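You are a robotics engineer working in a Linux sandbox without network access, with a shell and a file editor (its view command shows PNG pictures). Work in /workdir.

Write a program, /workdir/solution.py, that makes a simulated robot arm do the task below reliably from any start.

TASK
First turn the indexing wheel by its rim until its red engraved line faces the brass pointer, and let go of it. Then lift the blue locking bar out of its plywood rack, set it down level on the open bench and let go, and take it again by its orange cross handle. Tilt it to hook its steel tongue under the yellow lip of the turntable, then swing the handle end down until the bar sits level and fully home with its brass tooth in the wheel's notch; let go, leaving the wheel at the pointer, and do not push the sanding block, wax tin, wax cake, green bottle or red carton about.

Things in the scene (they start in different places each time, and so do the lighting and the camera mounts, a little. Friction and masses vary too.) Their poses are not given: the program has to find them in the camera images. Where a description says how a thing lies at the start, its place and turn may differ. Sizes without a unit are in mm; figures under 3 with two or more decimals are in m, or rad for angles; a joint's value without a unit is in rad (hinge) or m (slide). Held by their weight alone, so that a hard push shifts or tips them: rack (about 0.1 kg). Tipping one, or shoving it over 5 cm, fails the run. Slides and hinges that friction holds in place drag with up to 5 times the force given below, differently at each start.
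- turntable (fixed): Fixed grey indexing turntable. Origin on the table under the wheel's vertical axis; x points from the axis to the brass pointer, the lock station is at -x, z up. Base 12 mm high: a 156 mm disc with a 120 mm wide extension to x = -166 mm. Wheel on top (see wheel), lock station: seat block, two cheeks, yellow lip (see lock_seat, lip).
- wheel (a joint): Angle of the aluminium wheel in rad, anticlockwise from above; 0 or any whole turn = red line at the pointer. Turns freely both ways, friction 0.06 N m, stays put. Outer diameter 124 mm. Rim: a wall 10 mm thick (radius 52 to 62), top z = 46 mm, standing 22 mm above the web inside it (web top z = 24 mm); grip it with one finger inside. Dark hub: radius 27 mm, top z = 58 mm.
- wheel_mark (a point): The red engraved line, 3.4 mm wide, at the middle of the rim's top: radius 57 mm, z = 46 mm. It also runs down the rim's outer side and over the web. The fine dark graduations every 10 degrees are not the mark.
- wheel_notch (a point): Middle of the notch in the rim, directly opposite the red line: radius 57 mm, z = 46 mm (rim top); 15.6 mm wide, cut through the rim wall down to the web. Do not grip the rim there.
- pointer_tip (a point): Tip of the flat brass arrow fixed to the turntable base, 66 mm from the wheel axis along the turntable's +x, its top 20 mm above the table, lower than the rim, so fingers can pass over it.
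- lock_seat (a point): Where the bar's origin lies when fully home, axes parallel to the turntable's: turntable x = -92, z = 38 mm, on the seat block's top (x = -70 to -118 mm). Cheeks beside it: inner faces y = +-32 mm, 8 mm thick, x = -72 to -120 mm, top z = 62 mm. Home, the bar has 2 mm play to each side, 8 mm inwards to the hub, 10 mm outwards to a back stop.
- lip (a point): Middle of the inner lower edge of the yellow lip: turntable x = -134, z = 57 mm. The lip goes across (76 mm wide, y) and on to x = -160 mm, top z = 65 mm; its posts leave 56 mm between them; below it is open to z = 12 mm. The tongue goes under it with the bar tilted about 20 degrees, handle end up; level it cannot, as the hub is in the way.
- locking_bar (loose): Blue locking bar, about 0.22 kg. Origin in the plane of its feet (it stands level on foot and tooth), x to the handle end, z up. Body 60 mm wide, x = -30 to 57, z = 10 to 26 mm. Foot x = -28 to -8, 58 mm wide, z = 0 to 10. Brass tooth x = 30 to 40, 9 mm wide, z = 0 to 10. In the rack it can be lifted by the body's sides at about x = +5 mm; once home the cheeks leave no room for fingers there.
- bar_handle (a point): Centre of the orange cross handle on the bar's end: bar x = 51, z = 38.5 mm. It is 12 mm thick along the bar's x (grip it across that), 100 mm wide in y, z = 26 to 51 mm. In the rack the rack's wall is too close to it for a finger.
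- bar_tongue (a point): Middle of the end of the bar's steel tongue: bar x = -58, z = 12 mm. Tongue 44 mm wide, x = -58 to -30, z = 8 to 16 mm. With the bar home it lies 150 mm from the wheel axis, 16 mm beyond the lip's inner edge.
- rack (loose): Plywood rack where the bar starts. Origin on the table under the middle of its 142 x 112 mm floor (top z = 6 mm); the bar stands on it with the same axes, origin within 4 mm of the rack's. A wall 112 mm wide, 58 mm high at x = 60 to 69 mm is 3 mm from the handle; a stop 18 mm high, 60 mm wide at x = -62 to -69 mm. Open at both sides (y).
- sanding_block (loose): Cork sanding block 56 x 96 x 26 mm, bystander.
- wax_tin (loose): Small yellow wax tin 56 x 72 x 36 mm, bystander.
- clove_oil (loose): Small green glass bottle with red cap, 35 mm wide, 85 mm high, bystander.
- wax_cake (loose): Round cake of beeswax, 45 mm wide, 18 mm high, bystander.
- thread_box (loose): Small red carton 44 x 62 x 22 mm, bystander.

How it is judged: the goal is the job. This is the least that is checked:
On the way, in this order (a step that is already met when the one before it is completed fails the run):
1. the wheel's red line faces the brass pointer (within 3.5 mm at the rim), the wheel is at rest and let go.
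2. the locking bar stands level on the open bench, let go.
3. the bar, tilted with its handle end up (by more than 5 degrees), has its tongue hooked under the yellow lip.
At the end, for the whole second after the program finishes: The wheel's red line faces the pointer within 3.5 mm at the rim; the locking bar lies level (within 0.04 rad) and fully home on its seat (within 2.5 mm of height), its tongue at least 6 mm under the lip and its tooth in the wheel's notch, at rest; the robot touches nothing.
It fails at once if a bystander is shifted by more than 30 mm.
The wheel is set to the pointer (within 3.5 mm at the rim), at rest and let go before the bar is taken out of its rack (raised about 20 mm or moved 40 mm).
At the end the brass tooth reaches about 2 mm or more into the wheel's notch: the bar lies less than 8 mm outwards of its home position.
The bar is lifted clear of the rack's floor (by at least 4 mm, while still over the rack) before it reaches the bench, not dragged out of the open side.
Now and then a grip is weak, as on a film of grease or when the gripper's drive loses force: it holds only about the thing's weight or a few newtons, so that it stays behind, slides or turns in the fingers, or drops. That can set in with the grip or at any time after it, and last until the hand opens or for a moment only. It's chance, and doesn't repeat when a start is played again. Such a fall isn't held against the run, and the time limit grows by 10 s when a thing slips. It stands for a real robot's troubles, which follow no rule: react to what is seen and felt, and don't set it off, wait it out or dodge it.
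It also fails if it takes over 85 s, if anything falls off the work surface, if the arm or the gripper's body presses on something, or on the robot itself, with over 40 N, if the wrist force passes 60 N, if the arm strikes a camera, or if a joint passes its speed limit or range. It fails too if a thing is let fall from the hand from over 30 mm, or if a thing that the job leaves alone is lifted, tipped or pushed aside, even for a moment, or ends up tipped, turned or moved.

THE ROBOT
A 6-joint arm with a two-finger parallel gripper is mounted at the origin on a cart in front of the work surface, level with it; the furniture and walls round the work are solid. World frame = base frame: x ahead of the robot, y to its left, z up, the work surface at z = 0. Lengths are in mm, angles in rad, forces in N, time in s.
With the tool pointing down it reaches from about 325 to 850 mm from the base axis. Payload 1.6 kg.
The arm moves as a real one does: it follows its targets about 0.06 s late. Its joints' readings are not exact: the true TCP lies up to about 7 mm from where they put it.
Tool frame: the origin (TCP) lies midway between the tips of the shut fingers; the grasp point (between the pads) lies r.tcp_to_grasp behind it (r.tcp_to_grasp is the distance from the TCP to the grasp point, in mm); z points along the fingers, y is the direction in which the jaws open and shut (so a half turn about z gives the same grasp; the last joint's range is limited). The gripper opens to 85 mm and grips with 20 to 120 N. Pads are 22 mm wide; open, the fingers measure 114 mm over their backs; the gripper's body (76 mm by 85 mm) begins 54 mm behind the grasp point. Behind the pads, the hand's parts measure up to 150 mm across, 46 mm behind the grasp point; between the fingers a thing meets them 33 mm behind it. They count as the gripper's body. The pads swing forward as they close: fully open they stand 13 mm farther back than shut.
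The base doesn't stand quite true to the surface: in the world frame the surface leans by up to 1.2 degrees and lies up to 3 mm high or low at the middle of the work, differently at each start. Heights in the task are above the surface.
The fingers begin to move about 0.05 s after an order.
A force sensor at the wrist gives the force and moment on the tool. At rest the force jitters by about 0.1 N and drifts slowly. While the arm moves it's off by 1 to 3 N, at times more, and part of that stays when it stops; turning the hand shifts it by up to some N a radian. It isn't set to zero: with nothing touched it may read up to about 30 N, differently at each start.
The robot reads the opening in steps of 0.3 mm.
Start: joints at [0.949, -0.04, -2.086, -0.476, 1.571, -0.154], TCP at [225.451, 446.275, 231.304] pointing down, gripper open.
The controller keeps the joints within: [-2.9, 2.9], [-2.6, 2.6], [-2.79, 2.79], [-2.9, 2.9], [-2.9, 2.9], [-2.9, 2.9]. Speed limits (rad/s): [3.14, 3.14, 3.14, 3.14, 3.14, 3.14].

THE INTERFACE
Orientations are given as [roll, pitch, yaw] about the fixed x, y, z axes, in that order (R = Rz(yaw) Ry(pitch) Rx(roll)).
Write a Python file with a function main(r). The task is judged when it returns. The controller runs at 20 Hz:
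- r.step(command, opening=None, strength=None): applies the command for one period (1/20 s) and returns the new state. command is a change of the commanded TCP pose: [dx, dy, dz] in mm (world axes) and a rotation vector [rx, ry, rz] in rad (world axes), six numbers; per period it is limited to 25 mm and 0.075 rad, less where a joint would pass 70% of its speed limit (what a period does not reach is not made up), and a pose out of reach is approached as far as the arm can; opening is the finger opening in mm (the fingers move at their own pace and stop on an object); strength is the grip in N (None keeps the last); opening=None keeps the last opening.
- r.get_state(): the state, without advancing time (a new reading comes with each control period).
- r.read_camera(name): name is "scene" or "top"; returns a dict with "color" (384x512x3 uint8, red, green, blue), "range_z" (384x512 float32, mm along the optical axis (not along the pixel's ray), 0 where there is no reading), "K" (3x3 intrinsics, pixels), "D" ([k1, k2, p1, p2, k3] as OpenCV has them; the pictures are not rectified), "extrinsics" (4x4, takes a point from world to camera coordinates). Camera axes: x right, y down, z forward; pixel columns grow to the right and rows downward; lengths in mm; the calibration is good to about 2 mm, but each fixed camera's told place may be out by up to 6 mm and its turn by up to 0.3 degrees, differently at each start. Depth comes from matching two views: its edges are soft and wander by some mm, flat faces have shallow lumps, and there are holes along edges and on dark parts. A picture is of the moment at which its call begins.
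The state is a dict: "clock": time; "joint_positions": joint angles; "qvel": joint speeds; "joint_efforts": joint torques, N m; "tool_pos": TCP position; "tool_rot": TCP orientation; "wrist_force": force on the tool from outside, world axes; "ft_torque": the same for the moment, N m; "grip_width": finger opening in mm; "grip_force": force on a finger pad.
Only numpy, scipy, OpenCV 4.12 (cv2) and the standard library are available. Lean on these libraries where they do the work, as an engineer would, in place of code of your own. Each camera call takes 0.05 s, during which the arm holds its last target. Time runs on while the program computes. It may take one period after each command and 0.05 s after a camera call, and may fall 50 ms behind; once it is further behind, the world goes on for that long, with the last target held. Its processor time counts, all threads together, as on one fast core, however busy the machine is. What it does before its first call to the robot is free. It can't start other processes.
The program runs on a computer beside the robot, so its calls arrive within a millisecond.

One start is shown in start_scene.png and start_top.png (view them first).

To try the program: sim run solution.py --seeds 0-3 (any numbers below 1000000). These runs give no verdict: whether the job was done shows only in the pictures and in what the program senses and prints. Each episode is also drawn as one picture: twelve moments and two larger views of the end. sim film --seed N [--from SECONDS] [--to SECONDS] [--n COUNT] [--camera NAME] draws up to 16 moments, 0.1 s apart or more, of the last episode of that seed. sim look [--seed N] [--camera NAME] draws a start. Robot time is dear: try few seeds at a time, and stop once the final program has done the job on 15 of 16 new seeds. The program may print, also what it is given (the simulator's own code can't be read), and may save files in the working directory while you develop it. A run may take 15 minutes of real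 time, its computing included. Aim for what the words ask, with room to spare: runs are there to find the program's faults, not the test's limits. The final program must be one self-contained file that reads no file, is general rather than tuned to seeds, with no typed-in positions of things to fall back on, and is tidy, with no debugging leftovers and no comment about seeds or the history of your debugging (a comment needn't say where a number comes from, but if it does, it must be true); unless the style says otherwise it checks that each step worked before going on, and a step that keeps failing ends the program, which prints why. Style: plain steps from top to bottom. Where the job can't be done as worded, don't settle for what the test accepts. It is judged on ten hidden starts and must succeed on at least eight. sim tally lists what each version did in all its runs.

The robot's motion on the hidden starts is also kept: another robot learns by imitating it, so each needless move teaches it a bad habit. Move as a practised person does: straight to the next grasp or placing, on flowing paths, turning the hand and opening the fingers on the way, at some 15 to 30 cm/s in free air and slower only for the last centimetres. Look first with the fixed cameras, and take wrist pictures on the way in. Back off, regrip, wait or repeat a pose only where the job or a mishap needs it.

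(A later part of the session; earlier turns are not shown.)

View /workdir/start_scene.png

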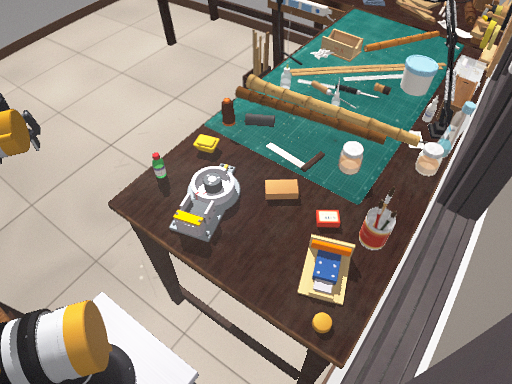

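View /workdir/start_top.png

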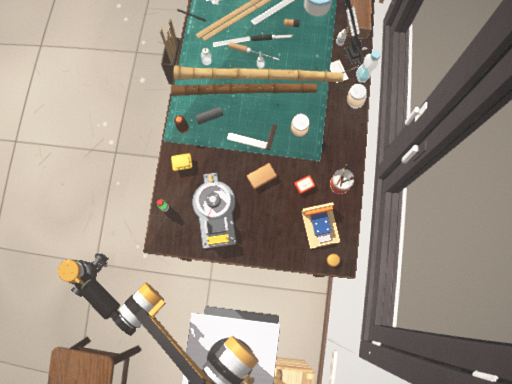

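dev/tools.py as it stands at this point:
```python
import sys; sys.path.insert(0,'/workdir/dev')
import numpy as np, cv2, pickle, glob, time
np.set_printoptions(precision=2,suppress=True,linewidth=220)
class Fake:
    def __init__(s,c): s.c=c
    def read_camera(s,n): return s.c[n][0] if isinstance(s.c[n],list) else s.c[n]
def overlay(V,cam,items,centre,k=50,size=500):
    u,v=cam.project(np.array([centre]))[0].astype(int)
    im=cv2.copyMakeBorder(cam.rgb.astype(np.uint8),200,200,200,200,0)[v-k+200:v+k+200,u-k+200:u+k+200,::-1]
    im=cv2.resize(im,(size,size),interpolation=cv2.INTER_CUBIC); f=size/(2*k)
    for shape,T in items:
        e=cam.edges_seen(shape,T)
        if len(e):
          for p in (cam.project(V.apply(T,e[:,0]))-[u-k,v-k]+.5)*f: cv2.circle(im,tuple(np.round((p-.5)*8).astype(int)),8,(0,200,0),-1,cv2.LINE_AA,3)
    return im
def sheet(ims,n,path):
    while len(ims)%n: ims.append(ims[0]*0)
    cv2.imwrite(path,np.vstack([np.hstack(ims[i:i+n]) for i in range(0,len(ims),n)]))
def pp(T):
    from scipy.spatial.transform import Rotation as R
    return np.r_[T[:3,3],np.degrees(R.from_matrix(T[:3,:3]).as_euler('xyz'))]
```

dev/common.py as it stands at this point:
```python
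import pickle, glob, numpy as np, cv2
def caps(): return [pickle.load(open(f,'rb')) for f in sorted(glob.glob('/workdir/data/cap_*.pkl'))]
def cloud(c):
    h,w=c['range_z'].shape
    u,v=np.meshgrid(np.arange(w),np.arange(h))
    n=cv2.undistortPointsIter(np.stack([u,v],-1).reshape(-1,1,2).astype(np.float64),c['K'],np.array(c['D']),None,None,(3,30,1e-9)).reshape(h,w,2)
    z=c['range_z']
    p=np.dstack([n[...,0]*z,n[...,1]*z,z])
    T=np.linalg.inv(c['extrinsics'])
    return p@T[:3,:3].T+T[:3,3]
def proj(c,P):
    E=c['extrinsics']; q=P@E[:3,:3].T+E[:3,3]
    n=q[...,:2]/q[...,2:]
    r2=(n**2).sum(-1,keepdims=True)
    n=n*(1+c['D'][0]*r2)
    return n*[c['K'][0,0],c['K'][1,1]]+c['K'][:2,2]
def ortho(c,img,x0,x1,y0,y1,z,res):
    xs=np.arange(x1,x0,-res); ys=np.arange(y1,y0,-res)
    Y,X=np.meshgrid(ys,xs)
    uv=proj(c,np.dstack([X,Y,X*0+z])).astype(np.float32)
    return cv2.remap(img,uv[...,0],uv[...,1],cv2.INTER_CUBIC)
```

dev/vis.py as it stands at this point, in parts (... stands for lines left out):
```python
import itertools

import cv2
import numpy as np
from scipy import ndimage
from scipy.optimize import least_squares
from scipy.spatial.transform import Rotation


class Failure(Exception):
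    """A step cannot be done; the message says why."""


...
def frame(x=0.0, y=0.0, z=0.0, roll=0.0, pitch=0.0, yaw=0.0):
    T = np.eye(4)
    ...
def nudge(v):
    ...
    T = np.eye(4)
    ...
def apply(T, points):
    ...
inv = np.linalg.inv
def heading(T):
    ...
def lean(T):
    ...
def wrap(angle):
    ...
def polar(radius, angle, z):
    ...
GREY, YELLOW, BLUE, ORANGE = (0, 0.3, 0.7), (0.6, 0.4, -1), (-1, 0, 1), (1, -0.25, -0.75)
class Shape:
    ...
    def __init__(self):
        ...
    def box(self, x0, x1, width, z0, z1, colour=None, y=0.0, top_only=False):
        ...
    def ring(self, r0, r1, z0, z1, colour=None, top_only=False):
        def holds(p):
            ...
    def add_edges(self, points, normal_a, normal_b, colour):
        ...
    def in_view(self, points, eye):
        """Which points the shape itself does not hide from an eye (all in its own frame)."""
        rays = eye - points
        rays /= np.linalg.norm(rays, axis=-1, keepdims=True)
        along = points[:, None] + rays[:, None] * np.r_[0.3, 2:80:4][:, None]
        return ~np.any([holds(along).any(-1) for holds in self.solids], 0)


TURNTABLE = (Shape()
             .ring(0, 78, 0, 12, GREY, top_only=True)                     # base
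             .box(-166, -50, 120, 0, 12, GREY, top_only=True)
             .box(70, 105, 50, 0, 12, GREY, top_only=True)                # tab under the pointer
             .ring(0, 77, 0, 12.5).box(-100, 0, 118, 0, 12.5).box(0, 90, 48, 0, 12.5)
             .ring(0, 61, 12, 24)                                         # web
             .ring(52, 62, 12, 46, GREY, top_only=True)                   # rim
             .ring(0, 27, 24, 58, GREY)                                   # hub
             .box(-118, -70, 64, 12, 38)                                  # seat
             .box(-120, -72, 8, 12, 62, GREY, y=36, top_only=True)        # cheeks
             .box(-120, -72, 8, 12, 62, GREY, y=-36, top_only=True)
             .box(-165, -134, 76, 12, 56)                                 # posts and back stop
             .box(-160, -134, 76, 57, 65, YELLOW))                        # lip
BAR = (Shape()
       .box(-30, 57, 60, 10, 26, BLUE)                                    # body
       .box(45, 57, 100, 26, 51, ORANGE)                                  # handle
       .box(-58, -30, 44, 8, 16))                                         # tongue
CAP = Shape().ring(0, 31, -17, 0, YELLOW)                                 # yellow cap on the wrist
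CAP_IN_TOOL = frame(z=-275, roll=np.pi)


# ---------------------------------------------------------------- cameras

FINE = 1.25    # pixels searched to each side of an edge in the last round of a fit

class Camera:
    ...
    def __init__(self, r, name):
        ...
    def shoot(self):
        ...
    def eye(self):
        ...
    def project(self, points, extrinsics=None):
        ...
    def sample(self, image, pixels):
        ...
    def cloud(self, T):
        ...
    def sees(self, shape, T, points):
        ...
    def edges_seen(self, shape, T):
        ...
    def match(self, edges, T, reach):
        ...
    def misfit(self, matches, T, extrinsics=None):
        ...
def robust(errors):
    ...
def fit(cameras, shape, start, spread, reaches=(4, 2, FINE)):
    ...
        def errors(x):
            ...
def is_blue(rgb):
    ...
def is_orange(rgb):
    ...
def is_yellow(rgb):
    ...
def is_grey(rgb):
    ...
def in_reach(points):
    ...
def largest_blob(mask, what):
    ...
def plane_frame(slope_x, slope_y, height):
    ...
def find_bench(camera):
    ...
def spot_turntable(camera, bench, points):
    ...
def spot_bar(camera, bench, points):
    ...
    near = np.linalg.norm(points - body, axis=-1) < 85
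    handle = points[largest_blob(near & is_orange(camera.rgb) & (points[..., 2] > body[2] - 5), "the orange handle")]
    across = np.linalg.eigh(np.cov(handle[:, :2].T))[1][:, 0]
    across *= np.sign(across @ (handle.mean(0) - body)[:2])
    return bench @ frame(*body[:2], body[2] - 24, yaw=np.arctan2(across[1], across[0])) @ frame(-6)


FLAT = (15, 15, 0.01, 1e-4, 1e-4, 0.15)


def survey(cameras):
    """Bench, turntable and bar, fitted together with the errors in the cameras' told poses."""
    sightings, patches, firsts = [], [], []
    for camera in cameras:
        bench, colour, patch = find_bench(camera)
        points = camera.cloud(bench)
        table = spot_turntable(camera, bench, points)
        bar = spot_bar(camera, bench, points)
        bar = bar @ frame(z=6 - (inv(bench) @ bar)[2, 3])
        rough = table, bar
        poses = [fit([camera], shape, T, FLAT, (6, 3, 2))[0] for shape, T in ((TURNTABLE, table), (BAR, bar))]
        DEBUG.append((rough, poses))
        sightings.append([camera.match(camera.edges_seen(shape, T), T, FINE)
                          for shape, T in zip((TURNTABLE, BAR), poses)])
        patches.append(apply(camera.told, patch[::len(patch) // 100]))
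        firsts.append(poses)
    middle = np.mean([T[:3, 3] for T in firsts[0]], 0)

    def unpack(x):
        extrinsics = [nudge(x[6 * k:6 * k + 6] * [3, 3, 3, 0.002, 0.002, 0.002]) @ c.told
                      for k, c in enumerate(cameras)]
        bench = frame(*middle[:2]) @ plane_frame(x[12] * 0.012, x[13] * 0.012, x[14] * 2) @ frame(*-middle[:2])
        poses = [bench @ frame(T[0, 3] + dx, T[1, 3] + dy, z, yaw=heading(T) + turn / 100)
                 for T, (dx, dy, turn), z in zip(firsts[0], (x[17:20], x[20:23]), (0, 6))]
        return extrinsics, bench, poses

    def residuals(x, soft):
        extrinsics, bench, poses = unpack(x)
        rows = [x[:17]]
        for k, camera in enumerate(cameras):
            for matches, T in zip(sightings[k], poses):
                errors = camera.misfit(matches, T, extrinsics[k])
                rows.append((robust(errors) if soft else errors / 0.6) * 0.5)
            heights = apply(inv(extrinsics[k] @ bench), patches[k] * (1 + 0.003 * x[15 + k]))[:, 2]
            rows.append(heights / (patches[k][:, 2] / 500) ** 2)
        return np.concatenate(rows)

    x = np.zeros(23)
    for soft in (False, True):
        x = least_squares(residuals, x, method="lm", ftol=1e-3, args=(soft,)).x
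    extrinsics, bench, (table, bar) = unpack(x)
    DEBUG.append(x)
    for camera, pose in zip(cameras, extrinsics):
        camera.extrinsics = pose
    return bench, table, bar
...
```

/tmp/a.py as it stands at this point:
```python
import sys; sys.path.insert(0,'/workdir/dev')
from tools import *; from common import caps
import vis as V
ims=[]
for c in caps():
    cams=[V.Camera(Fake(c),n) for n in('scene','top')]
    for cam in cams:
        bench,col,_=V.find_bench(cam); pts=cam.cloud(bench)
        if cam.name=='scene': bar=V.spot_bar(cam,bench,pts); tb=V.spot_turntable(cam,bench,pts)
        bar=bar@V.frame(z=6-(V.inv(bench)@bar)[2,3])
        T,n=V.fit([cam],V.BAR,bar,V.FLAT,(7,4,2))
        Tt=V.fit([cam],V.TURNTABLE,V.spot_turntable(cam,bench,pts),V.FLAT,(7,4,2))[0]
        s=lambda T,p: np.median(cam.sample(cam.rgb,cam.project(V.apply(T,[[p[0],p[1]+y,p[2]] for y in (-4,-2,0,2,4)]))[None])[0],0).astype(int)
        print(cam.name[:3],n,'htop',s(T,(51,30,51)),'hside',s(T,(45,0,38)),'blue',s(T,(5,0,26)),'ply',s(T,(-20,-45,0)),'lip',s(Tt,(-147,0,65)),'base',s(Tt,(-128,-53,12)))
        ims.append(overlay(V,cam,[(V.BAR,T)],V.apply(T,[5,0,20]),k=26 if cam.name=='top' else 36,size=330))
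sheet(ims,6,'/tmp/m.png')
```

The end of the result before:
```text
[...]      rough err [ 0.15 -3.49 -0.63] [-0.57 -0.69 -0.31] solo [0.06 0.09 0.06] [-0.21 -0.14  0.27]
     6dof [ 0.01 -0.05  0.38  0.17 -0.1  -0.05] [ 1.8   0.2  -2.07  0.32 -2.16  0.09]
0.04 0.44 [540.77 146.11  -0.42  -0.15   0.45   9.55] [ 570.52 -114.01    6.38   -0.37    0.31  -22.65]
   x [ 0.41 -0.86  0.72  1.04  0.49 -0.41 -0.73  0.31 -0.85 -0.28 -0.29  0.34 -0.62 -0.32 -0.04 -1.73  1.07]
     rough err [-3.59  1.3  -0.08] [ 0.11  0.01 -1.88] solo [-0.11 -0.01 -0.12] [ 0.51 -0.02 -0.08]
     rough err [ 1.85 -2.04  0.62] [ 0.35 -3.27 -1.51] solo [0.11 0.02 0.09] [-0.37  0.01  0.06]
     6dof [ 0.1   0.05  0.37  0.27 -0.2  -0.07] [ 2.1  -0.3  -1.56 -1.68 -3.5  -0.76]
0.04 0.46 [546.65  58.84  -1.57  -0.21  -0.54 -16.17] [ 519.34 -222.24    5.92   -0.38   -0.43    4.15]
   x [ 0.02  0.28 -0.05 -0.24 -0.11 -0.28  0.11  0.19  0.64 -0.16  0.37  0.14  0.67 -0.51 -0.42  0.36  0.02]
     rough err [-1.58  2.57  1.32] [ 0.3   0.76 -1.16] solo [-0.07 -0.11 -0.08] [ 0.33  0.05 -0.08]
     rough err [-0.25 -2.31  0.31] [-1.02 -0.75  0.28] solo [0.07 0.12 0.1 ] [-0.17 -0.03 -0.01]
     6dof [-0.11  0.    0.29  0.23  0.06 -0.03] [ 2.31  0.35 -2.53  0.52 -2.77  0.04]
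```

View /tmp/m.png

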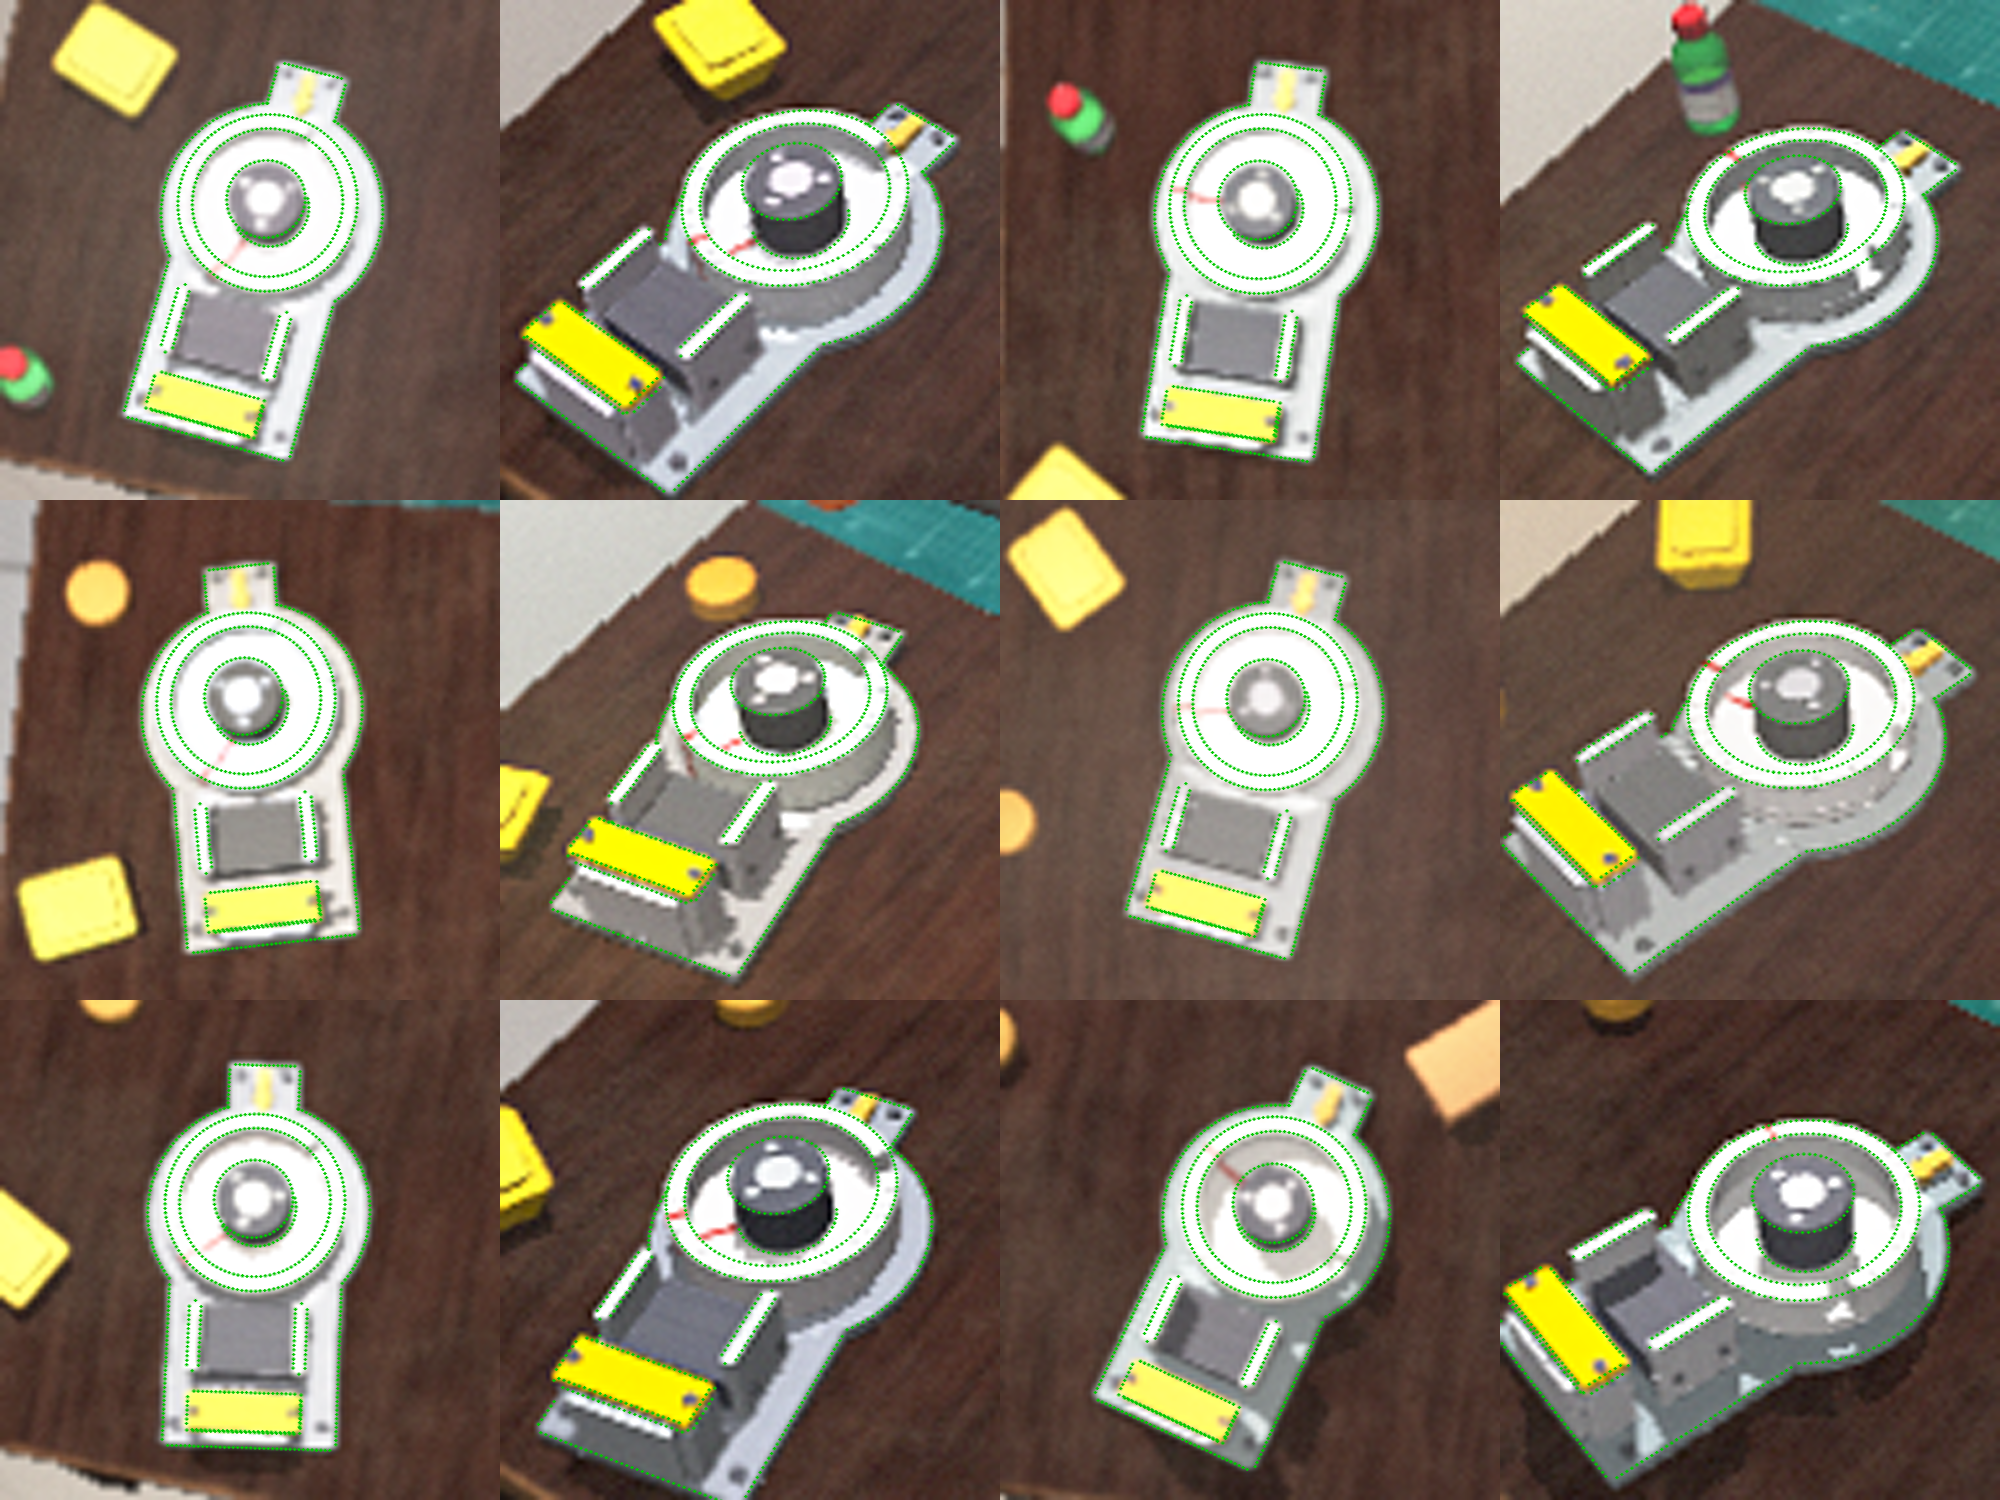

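```bash
cd /workdir; python3 - <<'E'
s=open('dev/vis.py').read()
s=s.replace("DEBUG=[]\n","").replace("        DEBUG.append((rough, poses))\n","").replace("    DEBUG.append(x)\n","").replace("        rough = table, bar\n","")
s=s.replace("return ~hidden & ~np.any","XXX")
head='''"""Turn the indexing wheel to its pointer, stand the locking bar on the bench, then hook it home.

Lengths are in mm and angles in rad. Poses are 4x4 frames in the world as the two fixed cameras
see it. The hand's frame is the TCP's turned over: z up along the fingers, jaws along y.
"""
'''
s=head+s+'''

def wheel_angle(cameras, table):
    """Angle of the red line from the pointer, or None if the line is not in view."""
    radii = np.r_[54:61:2, 32:50:2.5][:, None]
    heights = np.where(radii > 52, 46.1, 24.1)

    def redness(camera, angles):
        rgb = camera.sample(camera.rgb, camera.project(apply(table, polar(radii, angles, heights))))
        return rgb[..., 0] - rgb[..., 1] - abs(rgb[..., 1] - rgb[..., 2])

    angles = np.radians(np.arange(-180, 180, 1.5))
    ridges = sum(ndimage.white_tophat(redness(c, angles).clip(0), (1, 11), mode="wrap").clip(0, 40) for c in cameras)
    rough = angles[ndimage.gaussian_filter1d(ridges.sum(0), 1, mode="wrap").argmax()]

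    angles = rough + np.radians(np.arange(-10, 10.1, 0.5))
    middles, weights = [], []
    for camera in cameras:
        red = redness(camera, angles)
        red -= np.maximum(red[:, :3].mean(1), red[:, -3:].mean(1))[:, None]
        strength = red.max(1)
        good = (strength > 12) & camera.sees(TURNTABLE, table, polar(radii, rough, heights)[:, 0])
        core = (red[good] - 0.3 * strength[good, None]).clip(0)
        middles.extend(core @ angles / core.sum(1))
        weights.extend(radii[good, 0] ** 2 * strength[good].clip(0, 50))
    if len(middles) < 3:
        return None
    middles = np.array(middles)
    return np.average(middles, weights=weights / (1 + ((middles - np.median(middles)) / 0.03) ** 2))


def find_bar(cameras, bench):
    """Pose of the bar wherever it has come to lie, or None if it is not seen the right way up."""
    fits = []
    for camera in cameras:
        try:
            rough = spot_bar(camera, bench, camera.cloud(bench))
        except Failure:
            continue
        for roll, pitch in ((0, 0), (0.35, 0), (-0.35, 0), (0, 0.35), (0, -0.35)):
            start = rough @ frame(6, 0, 24, roll, pitch) @ frame(-6, 0, -24)
            fits.append(fit(cameras, BAR, start, LOOSE, (7, 4, 2)))
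        bar, agreeing = fit(cameras, BAR, max(fits, key=lambda f: f[1])[0], LOOSE)
        if agreeing > 70:
            return bar
    return None


class Surroundings:
    """What stands on the bench, from the first pictures."""

    CELL = 4.0

    def __init__(self, scene, top, bench, table, rack):
        self.bench = bench
        points = scene.cloud(bench)
        points = points[(points[..., 2] > 12) & (points[..., 2] < 200) & in_reach(points)]
        wall = apply(rack, [(x, y, 58) for x in (60, 69) for y in range(-56, 57, 8)])
        self.points = np.vstack([apply(bench, points), apply(table, TURNTABLE.edges[::3, 0]), wall])

        # The open bench is flat and has the bench's hue, in the light or in shadow.
        self.grid = np.stack(np.mgrid[0:850:self.CELL, -850:850:self.CELL, 0:1], -1)[:, :, 0]
        pixels = top.project(apply(bench, self.grid))
        rgb = top.sample(cv2.blur(top.rgb, (2, 2)), pixels)
        level = in_reach(self.grid) & (abs(top.sample(top.cloud(bench)[..., 2].astype(np.float32), pixels)) < 25)
        colour = np.median(rgb[level], 0)
        hue = abs(rgb / (rgb.sum(-1, keepdims=True) + 1) - colour / colour.sum()).max(-1)
        bare = (hue < 0.07) & (rgb.sum(-1) < 1.6 * colour.sum())
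        bare = ndimage.median_filter(bare, 3)
        bare[self.cells(points)] = False
        self.room = ndimage.distance_transform_edt(bare) * self.CELL
        low = np.ones_like(bare)
        low[self.cells(points[points[:, 2] > 70])] = False
        self.headroom = ndimage.distance_transform_edt(low) * self.CELL

    def cells(self, points):
        index = np.round((points[..., :2] - self.grid[0, 0, :2]) / self.CELL).astype(int)
        return tuple(np.moveaxis(index.clip(0, np.array(self.grid.shape[:2]) - 1), -1, 0))

    def heights(self, places, radius):
        """Height of the tallest thing within radius of each place."""
        near = cdist(places[:, :2], self.points[:, :2]) < radius
        return np.where(near, self.points[:, 2], 0).max(1)

    def clearance(self, places, yaw):
        """Room left round the bar, and round the hand on either grip, at places on the bench."""
        turn = frame(yaw=yaw)
        outline = [(x, y, 0) for x in (-58, -30, -10) for y in (-25, 0, 25)]
        outline += [(x, y, 0) for x in (-10, 12, 34, 57) for y in (-52, -26, 0, 26, 52)] + [(80, 0, 0)]
        low = self.room[self.cells(places[:, None] + apply(turn, outline))].min(1)
        high = self.headroom[self.cells(places[:, None] + apply(turn, [(5, 0, 0), (51, 0, 0)]))].min(1)
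        return np.minimum(low, high - 80)

    def free_spot(self, bar, station):
        """Where to stand the bar: with room round it, and little out of the way to the station."""
        places = self.grid[::2, ::2][self.room[::2, ::2] > 45]
        places = places[abs(np.hypot(places[:, 0], places[:, 1]) - 570) < 190]
        way = sum(np.linalg.norm(places[:, :2] - T[:2, 3], axis=1) for T in (bar, station))
        options = []
        for yaw in heading(station) + np.radians(np.arange(-90, 91, 15)):
            room = self.clearance(places, yaw)
            turning = abs(wrap(yaw - heading(bar))) + 1.3 * abs(yaw - heading(station))
            cost = way + 100 * turning + 4 * (35 - room).clip(0) + 30 * (18 - room).clip(0)
            k = cost.argmin()
            options.append((cost[k], room[k], self.bench @ frame(*places[k], yaw=yaw)))
        _, room, spot = min(options, key=lambda option: option[0])
        if room < 8:
            raise Failure("there is no room on the bench to set the bar down")
        return spot
'''
s=s.replace("FLAT = (15, 15, 0.01, 1e-4, 1e-4, 0.15)","FLAT = (15, 15, 0.01, 1e-4, 1e-4, 0.15)\nLOOSE = (15, 15, 15, 0.3, 0.3, 0.3)")
s=s.replace("from scipy.spatial.transform","from scipy.spatial.distance import cdist\nfrom scipy.spatial.transform")
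open('dev/vis.py','w').write(s)
E
cat > /tmp/a.py <<'E'
import sys; sys.path.insert(0,'/workdir/dev')
from tools import *; from common import caps
import vis as V
ims=[]
for c in caps():
    cams=[V.Camera(Fake(c),n) for n in('scene','top')]
    bench,table,bar=V.survey(cams); t=time.process_time()
    a=V.wheel_angle(cams,table); t1=time.process_time()
    S=V.Surroundings(*cams,bench,table,bar@V.frame(z=-6)); t2=time.process_time()
    spot=S.free_spot(bar,table@V.frame(-70)); t3=time.process_time()
    b=V.find_bar(cams,bench); t4=time.process_time()
    print(np.degrees([a,V.wheel_angle(cams[:1],table) or np.nan,V.wheel_angle(cams[1:],table) or np.nan]),np.array([t1-t,t2-t1,t3-t2,t4-t3]),pp(spot)[[0,1,5]],S.clearance(V.apply(V.inv(bench),spot[:3,3][None]),V.heading(spot)),pp(V.inv(bar)@b))
    px=cams[1].project(V.apply(bench,S.grid)); im=cams[1].sample(cams[1].rgb,px)[...,::-1].copy()
    im[S.room==0]=im[S.room==0]*.6+[0,0,100]; im[S.headroom==0]=[255,0,255]
    q=V.apply(V.inv(bench)@spot,V.BAR.edges[:,0]); im[S.cells(q)]=[0,255,0]
    ims.append(cv2.resize(im[70:,100:325][::-1,::-1].astype(np.uint8),None,fx=2.2,fy=2.2))
    # bottle height
    P=cams[0].cloud(bench); rgb=cams[0].rgb; g=(rgb[...,1]>1.5*rgb[...,0])&(rgb[...,1]>1.3*rgb[...,2])&(P[...,2]>30)&V.in_reach(P)
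    if g.any(): print('    bottle',S.heights(np.median(P[g],0)[None],30)-V.apply(bench,np.median(P[g],0)*[1,1,0])[2])
sheet(ims,4,'/tmp/m.png')
E
OMP_NUM_THREADS=1 OPENBLAS_NUM_THREADS=1 python3 /tmp/a.py
```

View /tmp/m.png

```text
[139.64 139.64 139.61] [0.01 0.09 0.02 0.2 ] [496.   22.  -16.8] [36.88] [ 1.47  0.69 -2.5   1.12 -0.66  0.23]
    bottle [85.88]
[66.89 66.68 67.07] [0.01 0.07 0.02 0.2 ] [ 504.01 -106.      2.99] [36.88] [ 2.03  0.49 -1.21  0.9  -3.85  0.09]
    bottle [75.87]
[119.   119.05 118.87] [0.01 0.06 0.02 0.2 ] [464.   -33.99 -14.2 ] [34.18] [ 1.71  0.28 -2.15  0.83 -1.48  0.23]
    bottle [74.82]
[88.99 88.26 89.53] [0.01 0.06 0.02 0.2 ] [ 528.   -122.     15.58] [41.76] [ 2.29 -0.6  -2.28 -1.13 -3.16 -0.18]
    bottle [83.57]
[119.77 119.58 120.05] [0.01 0.06 0.02 0.2 ] [ 480.01 -282.    -14.42] [32.] [ 2.02  0.66 -1.13  1.37 -3.84  0.09]
    bottle [79.58]
[63.16 63.66 62.77] [0.01 0.09 0.03 0.25] [ 488.   -153.99   -7.24] [40.79] [ 3.73  0.49 -1.61  1.   -6.81  0.04]
    bottle [86.87]
[158.63 158.59 158.65] [0.01 0.09 0.04 0.25] [496.   -82.    -4.05] [35.78] [ 3.01  0.35 -1.43  0.84 -5.22  0.19]
    bottle [81.74]
[88.33 87.68 88.71] [0.01 0.11 0.03 0.24] [536.    14.    -9.36] [40.] [ 2.52  0.68 -2.73  1.14 -3.09  0.2 ]
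    bottle [68.39]
[146.16 145.92 146.34] [0.01 0.08 0.02 0.25] [520.    22.     9.93] [36.] [ 1.76 -0.56 -0.33 -2.18 -4.05 -0.78]
    bottle [87.21]
[109.16 109.21 109.08] [0.01 0.09 0.03 0.24] [512.   -98.   -12.14] [40.2] [ 1.8   0.23 -2.07  0.37 -2.11  0.1 ]
    bottle [89.13]
[130.59 130.36 131.07] [0.01 0.09 0.02 0.24] [424.   -18.     9.54] [24.] [ 2.09 -0.29 -1.58 -1.69 -3.43 -0.75]
    bottle [91.98]
[72.91 72.84 72.95] [0.01 0.09 0.02 0.25] [432.   -74.   -16.17] [26.83] [ 2.27  0.35 -2.49  0.56 -2.75  0.06]
    bottle [81.62]
```

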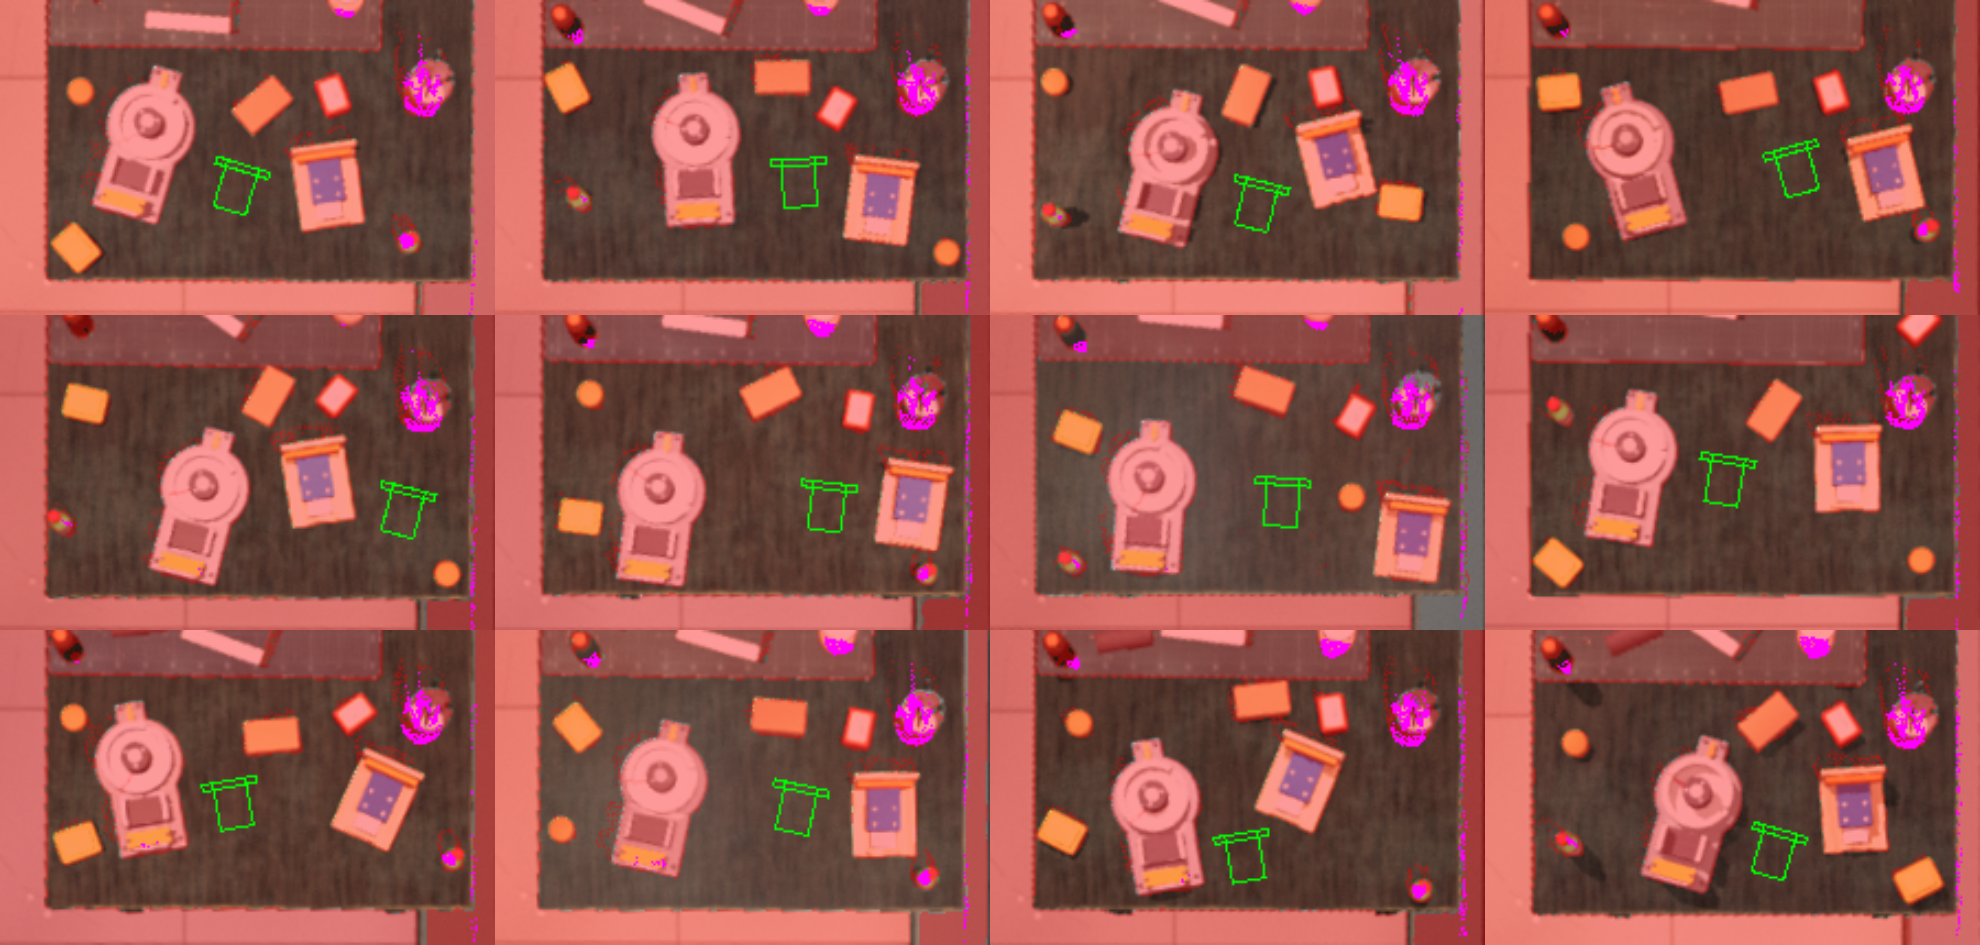

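```bash
cd /workdir; python3 - <<'E'
s=open('dev/vis.py').read()
a=s.index("        points = scene.cloud(bench)\n        points = points[(points[..., 2] > 12)"); b=s.index("        # The open bench is flat")
s=s[:a]+'''        points = scene.cloud(bench)
        points = points[(points[..., 2] > 12) & (points[..., 2] < 200) & in_reach(points)]
        known = np.vstack([apply(inv(bench) @ table, TURNTABLE.edges[::3, 0]),
                           apply(inv(bench) @ rack, RACK.edges[::3, 0]),
                           apply(inv(bench) @ rack, BAR.edges[::3, 0] + [0, 0, 6])])
        points = points[KDTree(known[:, :2]).query(points[:, :2])[0] > 20]
        points = np.vstack([points * [1, 1, 1.2], known])    # depth rounds off the tops of slim things
        self.points = apply(bench, points)

'''+s[b:]
s=s.replace("from scipy.spatial.distance","from scipy.spatial import KDTree\nfrom scipy.spatial.distance")
s=s.replace("CAP = Shape()","RACK = Shape().box(-71, 71, 112, 0, 6, GREY).box(60, 69, 112, 6, 58, GREY)\nCAP = Shape()")
s=s.replace("CAP_IN_TOOL = frame(z=-275, roll=np.pi)","CAP_IN_HAND = frame(z=275)")
a=s.index("        level = in_reach(self.grid)"); b=s.index("        bare = ndimage.median_filter")
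s=s[:a]+'''        level = abs(top.sample(top.cloud(bench)[..., 2].astype(np.float32), pixels)) < 30
        level = ndimage.binary_closing(level, iterations=3)
        colour = np.median(rgb[level & in_reach(self.grid)], 0)
        hue = abs(rgb / (rgb.sum(-1, keepdims=True) + 1) - colour / colour.sum()).max(-1)
        bare = level & (hue < 0.07) & (rgb.sum(-1) < 1.6 * colour.sum())
'''+s[b:]
s+='''

# ---------------------------------------------------------------- the arm

PERIOD = 0.05
FAST, NEAR, TOUCH = 270, 90, 9    # mm/s: in free air, close to things, feeling for contact
TURN_RATE = 1.35                  # rad/s
SENSOR_TO_TIPS = 192              # lever of a force at the finger tips about the wrist sensor
FLIP = frame(roll=np.pi)


def coordinates(T):
    return np.r_[T[:3, 3], Rotation.from_matrix(T[:3, :3]).as_euler("xyz")]


def raised(T, height):
    return frame(z=height) @ T


def wrist_angle(hand):
    """The last joint's angle with the hand pointing down; the arm stands 76 mm off its base axis."""
    x, y = hand[:2, 3]
    return np.arctan2(y, x) - np.arcsin(76 / np.hypot(x, y)) - heading(hand)


def timed(points, seconds, blend=0.4):
    """Points for each period of a path through points, with its starts, stops and corners smoothed."""
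    times = np.r_[0, np.cumsum(seconds)]
    window = np.hanning(round(blend / PERIOD) + 1)[1:-1]
    clock = np.arange(1 - len(window), np.ceil(times[-1] / PERIOD) + len(window)) * PERIOD
    return np.transpose([np.convolve(np.interp(clock, times, column), window / window.sum(), "valid")[1:]
                         for column in np.transpose(points)])


class Dropped(Exception):
    """The bar has left the fingers."""


class Arm:
    def __init__(self, r):
        self.r, self.state = r, r.get_state()
        self.offset = np.zeros(3)      # from where the joints put the hand to where it is
        self.sent = self.reported()
        self.holding = None            # width of the thing in the fingers

    def reported(self):
        return frame(*self.state["tool_pos"], *self.state["tool_rot"]) @ FLIP

    def hand(self):
        return frame(*self.offset) @ self.reported()

    def target(self):
        return frame(*self.offset) @ self.sent

    def force(self):
        return np.array(self.state["wrist_force"])

    def side_force(self):
        """Level force on the finger tips, from the moment, which is steadier than the force reading."""
        moment = self.state["ft_torque"]
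        return np.array([-moment[1], moment[0], 0]) * 1000 / SENSOR_TO_TIPS

    def step(self, hand=None, opening=None, strength=None):
        goal = self.sent if hand is None else frame(*-self.offset) @ hand
        turn = Rotation.from_matrix(goal[:3, :3] @ self.sent[:3, :3].T).as_rotvec()
        self.state = self.r.step(np.r_[goal[:3, 3] - self.sent[:3, 3], turn], opening, strength)
        self.sent = goal
        if self.holding and self.state["grip_width"] < self.holding - 5:
            raise Dropped

    def move(self, legs, opening=None, limit=15):
        """Flow through legs of (hand pose, speed). Stops and returns False on meeting a force over limit."""
        points = np.array([coordinates(T) for T in [self.target()] + [T for T, _ in legs]])
        change = np.diff(points, axis=0)
        seconds = np.maximum(np.linalg.norm(change[:, :3], axis=1) / [speed for _, speed in legs],
                             np.linalg.norm(change[:, 3:], axis=1) / TURN_RATE)
        at_rest, recent = self.force(), [self.side_force()] * 6
        for point in timed(points, seconds + 1e-6):
            self.step(frame(*point), opening)
            recent.append(self.side_force())
            if abs(self.force()[2] - at_rest[2]) > limit or np.linalg.norm(recent[-1] - recent[-6]) > 15:
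                self.step(self.hand() @ frame(z=0.3 * np.sign(self.force()[2] - at_rest[2])))
                return False
        return True

    def go(self, legs, opening=None):
        """A move that should meet nothing."""
        if not self.move(legs, opening):
            raise Failure("the hand ran into something")

    def close_on(self, width, strength):
        """Close the fingers; True if they hold something of that width."""
        for count in range(20):
            before = self.state["grip_width"]
            self.step(opening=0, strength=strength)
            if count > 1 and before - self.state["grip_width"] < 0.4:
                break
        self.holding = width if abs(self.state["grip_width"] - width) < 3 else None
        return self.holding is not None

    def let_go(self, opening):
        self.holding = None
        for _ in range(12):
            self.step(opening=opening)
            if self.state["grip_width"] > opening - 5:
                break


def route(around, start, end, hanging, radius=70):
    """Legs from one hand pose to another, arching so that what hangs below the TCP clears the things between."""
    points = np.linspace(coordinates(start), coordinates(end), 14)
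    z = np.maximum(points[:, 2], around.heights(points, radius) + hanging + 14)
    for _ in range(150):
        z[1:-1] = np.maximum(z[1:-1], (z[:-2] + z[2:]) / 2)
    points[:, 2] = z
    return [(frame(*point), FAST) for point in points] + [(end, FAST)]


def handier(arm, grip):
    """Of a grip and the same turned by half, the one that the wrist reaches with less turning."""
    grips = [T for T in (grip, grip @ frame(yaw=np.pi)) if abs(wrist_angle(T)) < 2.7]
    return min(grips, key=lambda T: abs(heading(T) - heading(arm.target())) + 0.6 * abs(heading(T)))


# ---------------------------------------------------------------- the steps

class Scene:
    """The cameras and what they have told."""

    def __init__(self, r):
        self.cameras = [Camera(r, "scene"), Camera(r, "top")]
        self.bench, self.table, self.bar = survey(self.cameras)
        self.rack = self.bar @ frame(z=-6)
        self.around = Surroundings(*self.cameras, self.bench, self.table, self.rack)
        self.home = self.table @ frame(-92, 0, 38)

    def look(self):
        for camera in self.cameras:
            camera.shoot()

    def wheel(self):
        return wheel_angle(self.cameras, self.table)


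RIM_RADIUS, RIM_WIDTH, RIM_OPENING = 56.4, 11.2, 24    # flat pads on the curved wall


def rim_grip(table, place, side, z=34):
    return table @ frame(yaw=place) @ frame(RIM_RADIUS, 0, z, yaw=side * np.pi / 2)


def choose_rim_grip(arm, table, angle):
    """Where to take the rim so that one sweep turns it home, clear of the notch and the lock station."""
    options = []
    for place, side in itertools.product(np.radians(np.arange(-115, 116, 5)), (-1, 1)):
        grip = rim_grip(table, place, side)
        if (abs(place - angle) < 2.01 and abs(wrap(place - angle - np.pi)) > 0.6
                and max(abs(wrist_angle(grip)), abs(wrist_angle(grip) + angle)) < 2.7
                and abs(heading(grip) - angle) < 3):
            turning = abs(heading(grip) - heading(arm.target())) + abs(heading(grip) - angle)
            options.append((turning + 0.5 * abs(place - angle), place, side))
    if not options:
        raise Failure("no grip on the rim turns the wheel home")
    return min(options)[1:]


def locate_hand(arm, scene):
    """Correct the hand's position by the yellow cap on the wrist."""
    expected = arm.hand() @ CAP_IN_HAND
    cap, agreeing = fit(scene.cameras, CAP, expected, (10, 10, 10, 1e-4, 1e-4, 1e-4), (9, 4, 2, FINE))
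    if agreeing < 40:
        raise Failure("cannot see the cap on the wrist")
    arm.offset += cap[:3, 3] - expected[:3, 3]


def take_rim(arm, scene, place, side):
    """Lower the fingers astride the rim and close them, giving way to it. True if the rim is held."""
    def grip(z):
        return rim_grip(scene.table, place, side, z)

    outward = scene.table[:3, :3] @ polar(1, place, 0)
    free = arm.side_force()
    if not arm.move([(grip(51), NEAR), (grip(43), 25), (grip(34), NEAR)], limit=8):
        return False
    for opening in np.r_[np.linspace(20, 9, 7), np.zeros(4)]:
        push = (arm.side_force() - free) @ outward
        arm.offset -= outward * np.clip(0.03 * push, -0.8, 0.8)
        arm.step(grip(34), opening, 25)
    return abs(arm.state["grip_width"] - RIM_WIDTH) < 3, free


def turn_rim(arm, table, angle, free):
    """Swing the held rim about the wheel's axis, and learn from its push where that axis is."""
    held = arm.sent
    doubt = np.diag([4.0, 4.0, 0])
    give = 0.0
    for turned in timed([[0], [angle]], [abs(angle) / 1.15], 0.5)[:, 0]:
        spoke = apply(inv(table), arm.hand()[:3, 3]) * [1, 1, 0]
        outward = table[:3, :3] @ spoke / np.linalg.norm(spoke)
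        push = (arm.side_force() - free) @ outward
        gain = doubt @ outward / (outward @ doubt @ outward + 2.0)
        arm.offset += gain * (RIM_RADIUS - push / 20 - np.linalg.norm(spoke))
        doubt -= np.outer(gain, outward @ doubt)
        give = 0.9 * give + 0.015 * push
        arm.step(frame(*give * outward) @ table @ frame(yaw=turned) @ inv(table) @ frame(*arm.offset) @ held)
    arm.step()


def turn_wheel(arm, scene, angle):
    place, side = choose_rim_grip(arm, scene.table, angle)
    above = rim_grip(scene.table, place, side, 78)
    arm.go(route(scene.around, arm.target(), above, 0, 55), RIM_OPENING)
    arm.step()
    scene.look()
    locate_hand(arm, scene)
    _, free = take_rim(arm, scene, place, side)
    turn_rim(arm, scene.table, -angle, free)
    scene.look()
    arm.let_go(RIM_OPENING)


def main(r):
    scene = Scene(r)
    arm = Arm(r)
    angle = scene.wheel()
    print("angle", np.degrees(angle))
    turn_wheel(arm, scene, angle)
    print("held", scene.wheel(), arm.offset)
    grip = handier(arm, scene.bar @ frame(5, 0, 3))
    arm.go([(raised(arm.target(), 32), 150)])
    arm.go(route(scene.around, arm.target(), raised(grip, 60), 0), 85)
    scene.look()
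    print("after", np.degrees(scene.wheel()))
    arm.go([(grip, 150)])
    print(arm.close_on(60, 25), arm.state["grip_width"])
    in_hand = inv(arm.hand()) @ scene.bar
    in_hand[1, 3] = 0
    spot = scene.around.free_spot(scene.bar, scene.home)
    down = spot @ inv(in_hand)
    legs = [(raised(arm.target(), 10), NEAR)] + route(scene.around, raised(arm.target(), 10), raised(down, 25), -in_hand[2, 3], 75)
    arm.go(legs + [(raised(down, 8), NEAR)])
    scene.look()
    print("touch", arm.move([(raised(down, 3), NEAR), (raised(down, -5), TOUCH)], limit=8), (arm.hand() - down)[:3, 3])
    arm.let_go(78)
    bar = arm.hand() @ in_hand
    grip = handier(arm, bar @ frame(51, 0, 33, yaw=np.pi / 2))
    arm.go([(raised(arm.target(), 62), FAST), (raised(grip, 32), FAST)])
    scene.look()
    seen, n = fit(scene.cameras, BAR, bar, FLAT)
    print("bench", coordinates(inv(bar) @ seen), n)
    arm.let_go(30)
    for _ in range(8):
        arm.step(opening=30)
    arm.go([(grip, NEAR)])
    print(arm.close_on(12, 50), arm.state["grip_width"])
    in_hand = inv(arm.hand()) @ bar
    print("in hand", coordinates(in_hand))

    def at(x, z, tilt):
        return scene.home @ frame(x, 0, z, pitch=-np.radians(tilt)) @ inv(in_hand)

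    arm.go([(raised(arm.target(), 10), NEAR)] + route(scene.around, raised(arm.target(), 10), at(24, 50, 20), 55, 75))
    arm.step()
    scene.look()
    expected = arm.hand() @ in_hand
    seen, n = fit(scene.cameras, BAR, expected, (3, 3, 3, 0.03, 0.03, 0.03))
    print("hover", coordinates(inv(expected) @ seen), n, coordinates(inv(scene.home) @ seen))
    in_hand = inv(arm.hand()) @ seen
    print(arm.move([(at(24, 37, 20), NEAR), (at(23, 15, 20), 40), (at(1, 10, 15), 50), (at(0, 3.0, 4), 30), (at(0, -3, 0), TOUCH)], limit=8))
    print(coordinates(inv(scene.home) @ arm.hand() @ in_hand))
    scene.look()
    arm.let_go(28)
    arm.go([(raised(arm.target(), 90), FAST)])
    scene.look()
    seen, n = fit(scene.cameras, BAR, scene.home, LOOSE)
    print("end", coordinates(inv(scene.home) @ seen), n, scene.wheel())
'''
open('solution.py','w').write(s)
E
cat > dev/rec.py <<'E'
import pickle, time, traceback, numpy as np, os
np.set_printoptions(precision=3,suppress=True,linewidth=200)
NS={'__name__':'sol'}
exec(compile(open('/workdir/solution.py').read(),'solution.py','exec'),NS)
if os.path.exists('/workdir/dev/hooks.py'): exec(open('/workdir/dev/hooks.py').read())
class Rec:
    def __init__(s,r): s.r=r; s.log=[]; s.pics=[]; s.tcp_to_grasp=r.tcp_to_grasp; s.arm=None; s.last=r.get_state(); s.hook=None
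    def get_state(s): return s.r.get_state()
    def step(s,c,opening=None,strength=None):
        if s.hook: opening,strength=s.hook(s,opening,strength)
        st=s.last=s.r.step(c,opening,strength); s.log.append((st,np.array(c),opening,s.arm.offset.copy() if s.arm else None)); return st
    def read_camera(s,n):
        p=s.r.read_camera(n); s.pics.append((n,s.last,p,s.arm.offset.copy() if s.arm else None)); return p
def main(r):
    R=Rec(r); A=NS['Arm']; init=A.__init__
    def i2(self,*a): init(self,*a); R.arm=self
    A.__init__=i2
    if 'setup' in globals(): setup(R)
    try: NS['main'](R)
    except Exception: traceback.print_exc(); print(traceback.format_exc())
    key=int(abs(R.pics[0][2]['extrinsics'][0,3])*1000)
    print('saved',key,'t',R.last['clock'])
    pickle.dump((R.log,R.pics),open(f'/workdir/data/run_{key}.pkl','wb'))
E
sim run dev/rec.py --seeds 0 --film
```

```text
seed 0: ran (21.9 s, 0.35 s of it while the program computed)
  peaks (forces smoothed over 0.04 s; joint_speed as a share of its limit): {'wrist_N': 14.75, 'joint_speed': 0.44}
  printed:
    angle 139.70987281234093
    held None [ 2.359 -3.558 -0.132]
    after 6.008031092840622
    True 59.427
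    touch False [ 1.369 -0.256 -0.459]
    bench [ 0.951  0.267  0.    -0.    -0.    -0.015] 233
    True 10.602
    in hand [ -0.436  52.383 -33.566  -0.002   0.002  -1.57 ]
    hover [ 4.348  1.324  0.419 -0.018 -0.017 -0.034] 281 [27.933  1.041 51.546 -0.002 -0.363 -0.04 ]
    False
    [ 1.299  0.502  4.607  0.004 -0.094 -0.001]
    end [-0.366  0.828 -3.133 -0.046 -0.062 -0.076] 265 0.10577255422667729
    saved 346928 t 20.5
seed 0 drawn, picture: /workdir/pics/film_14_0.png
1 run
```

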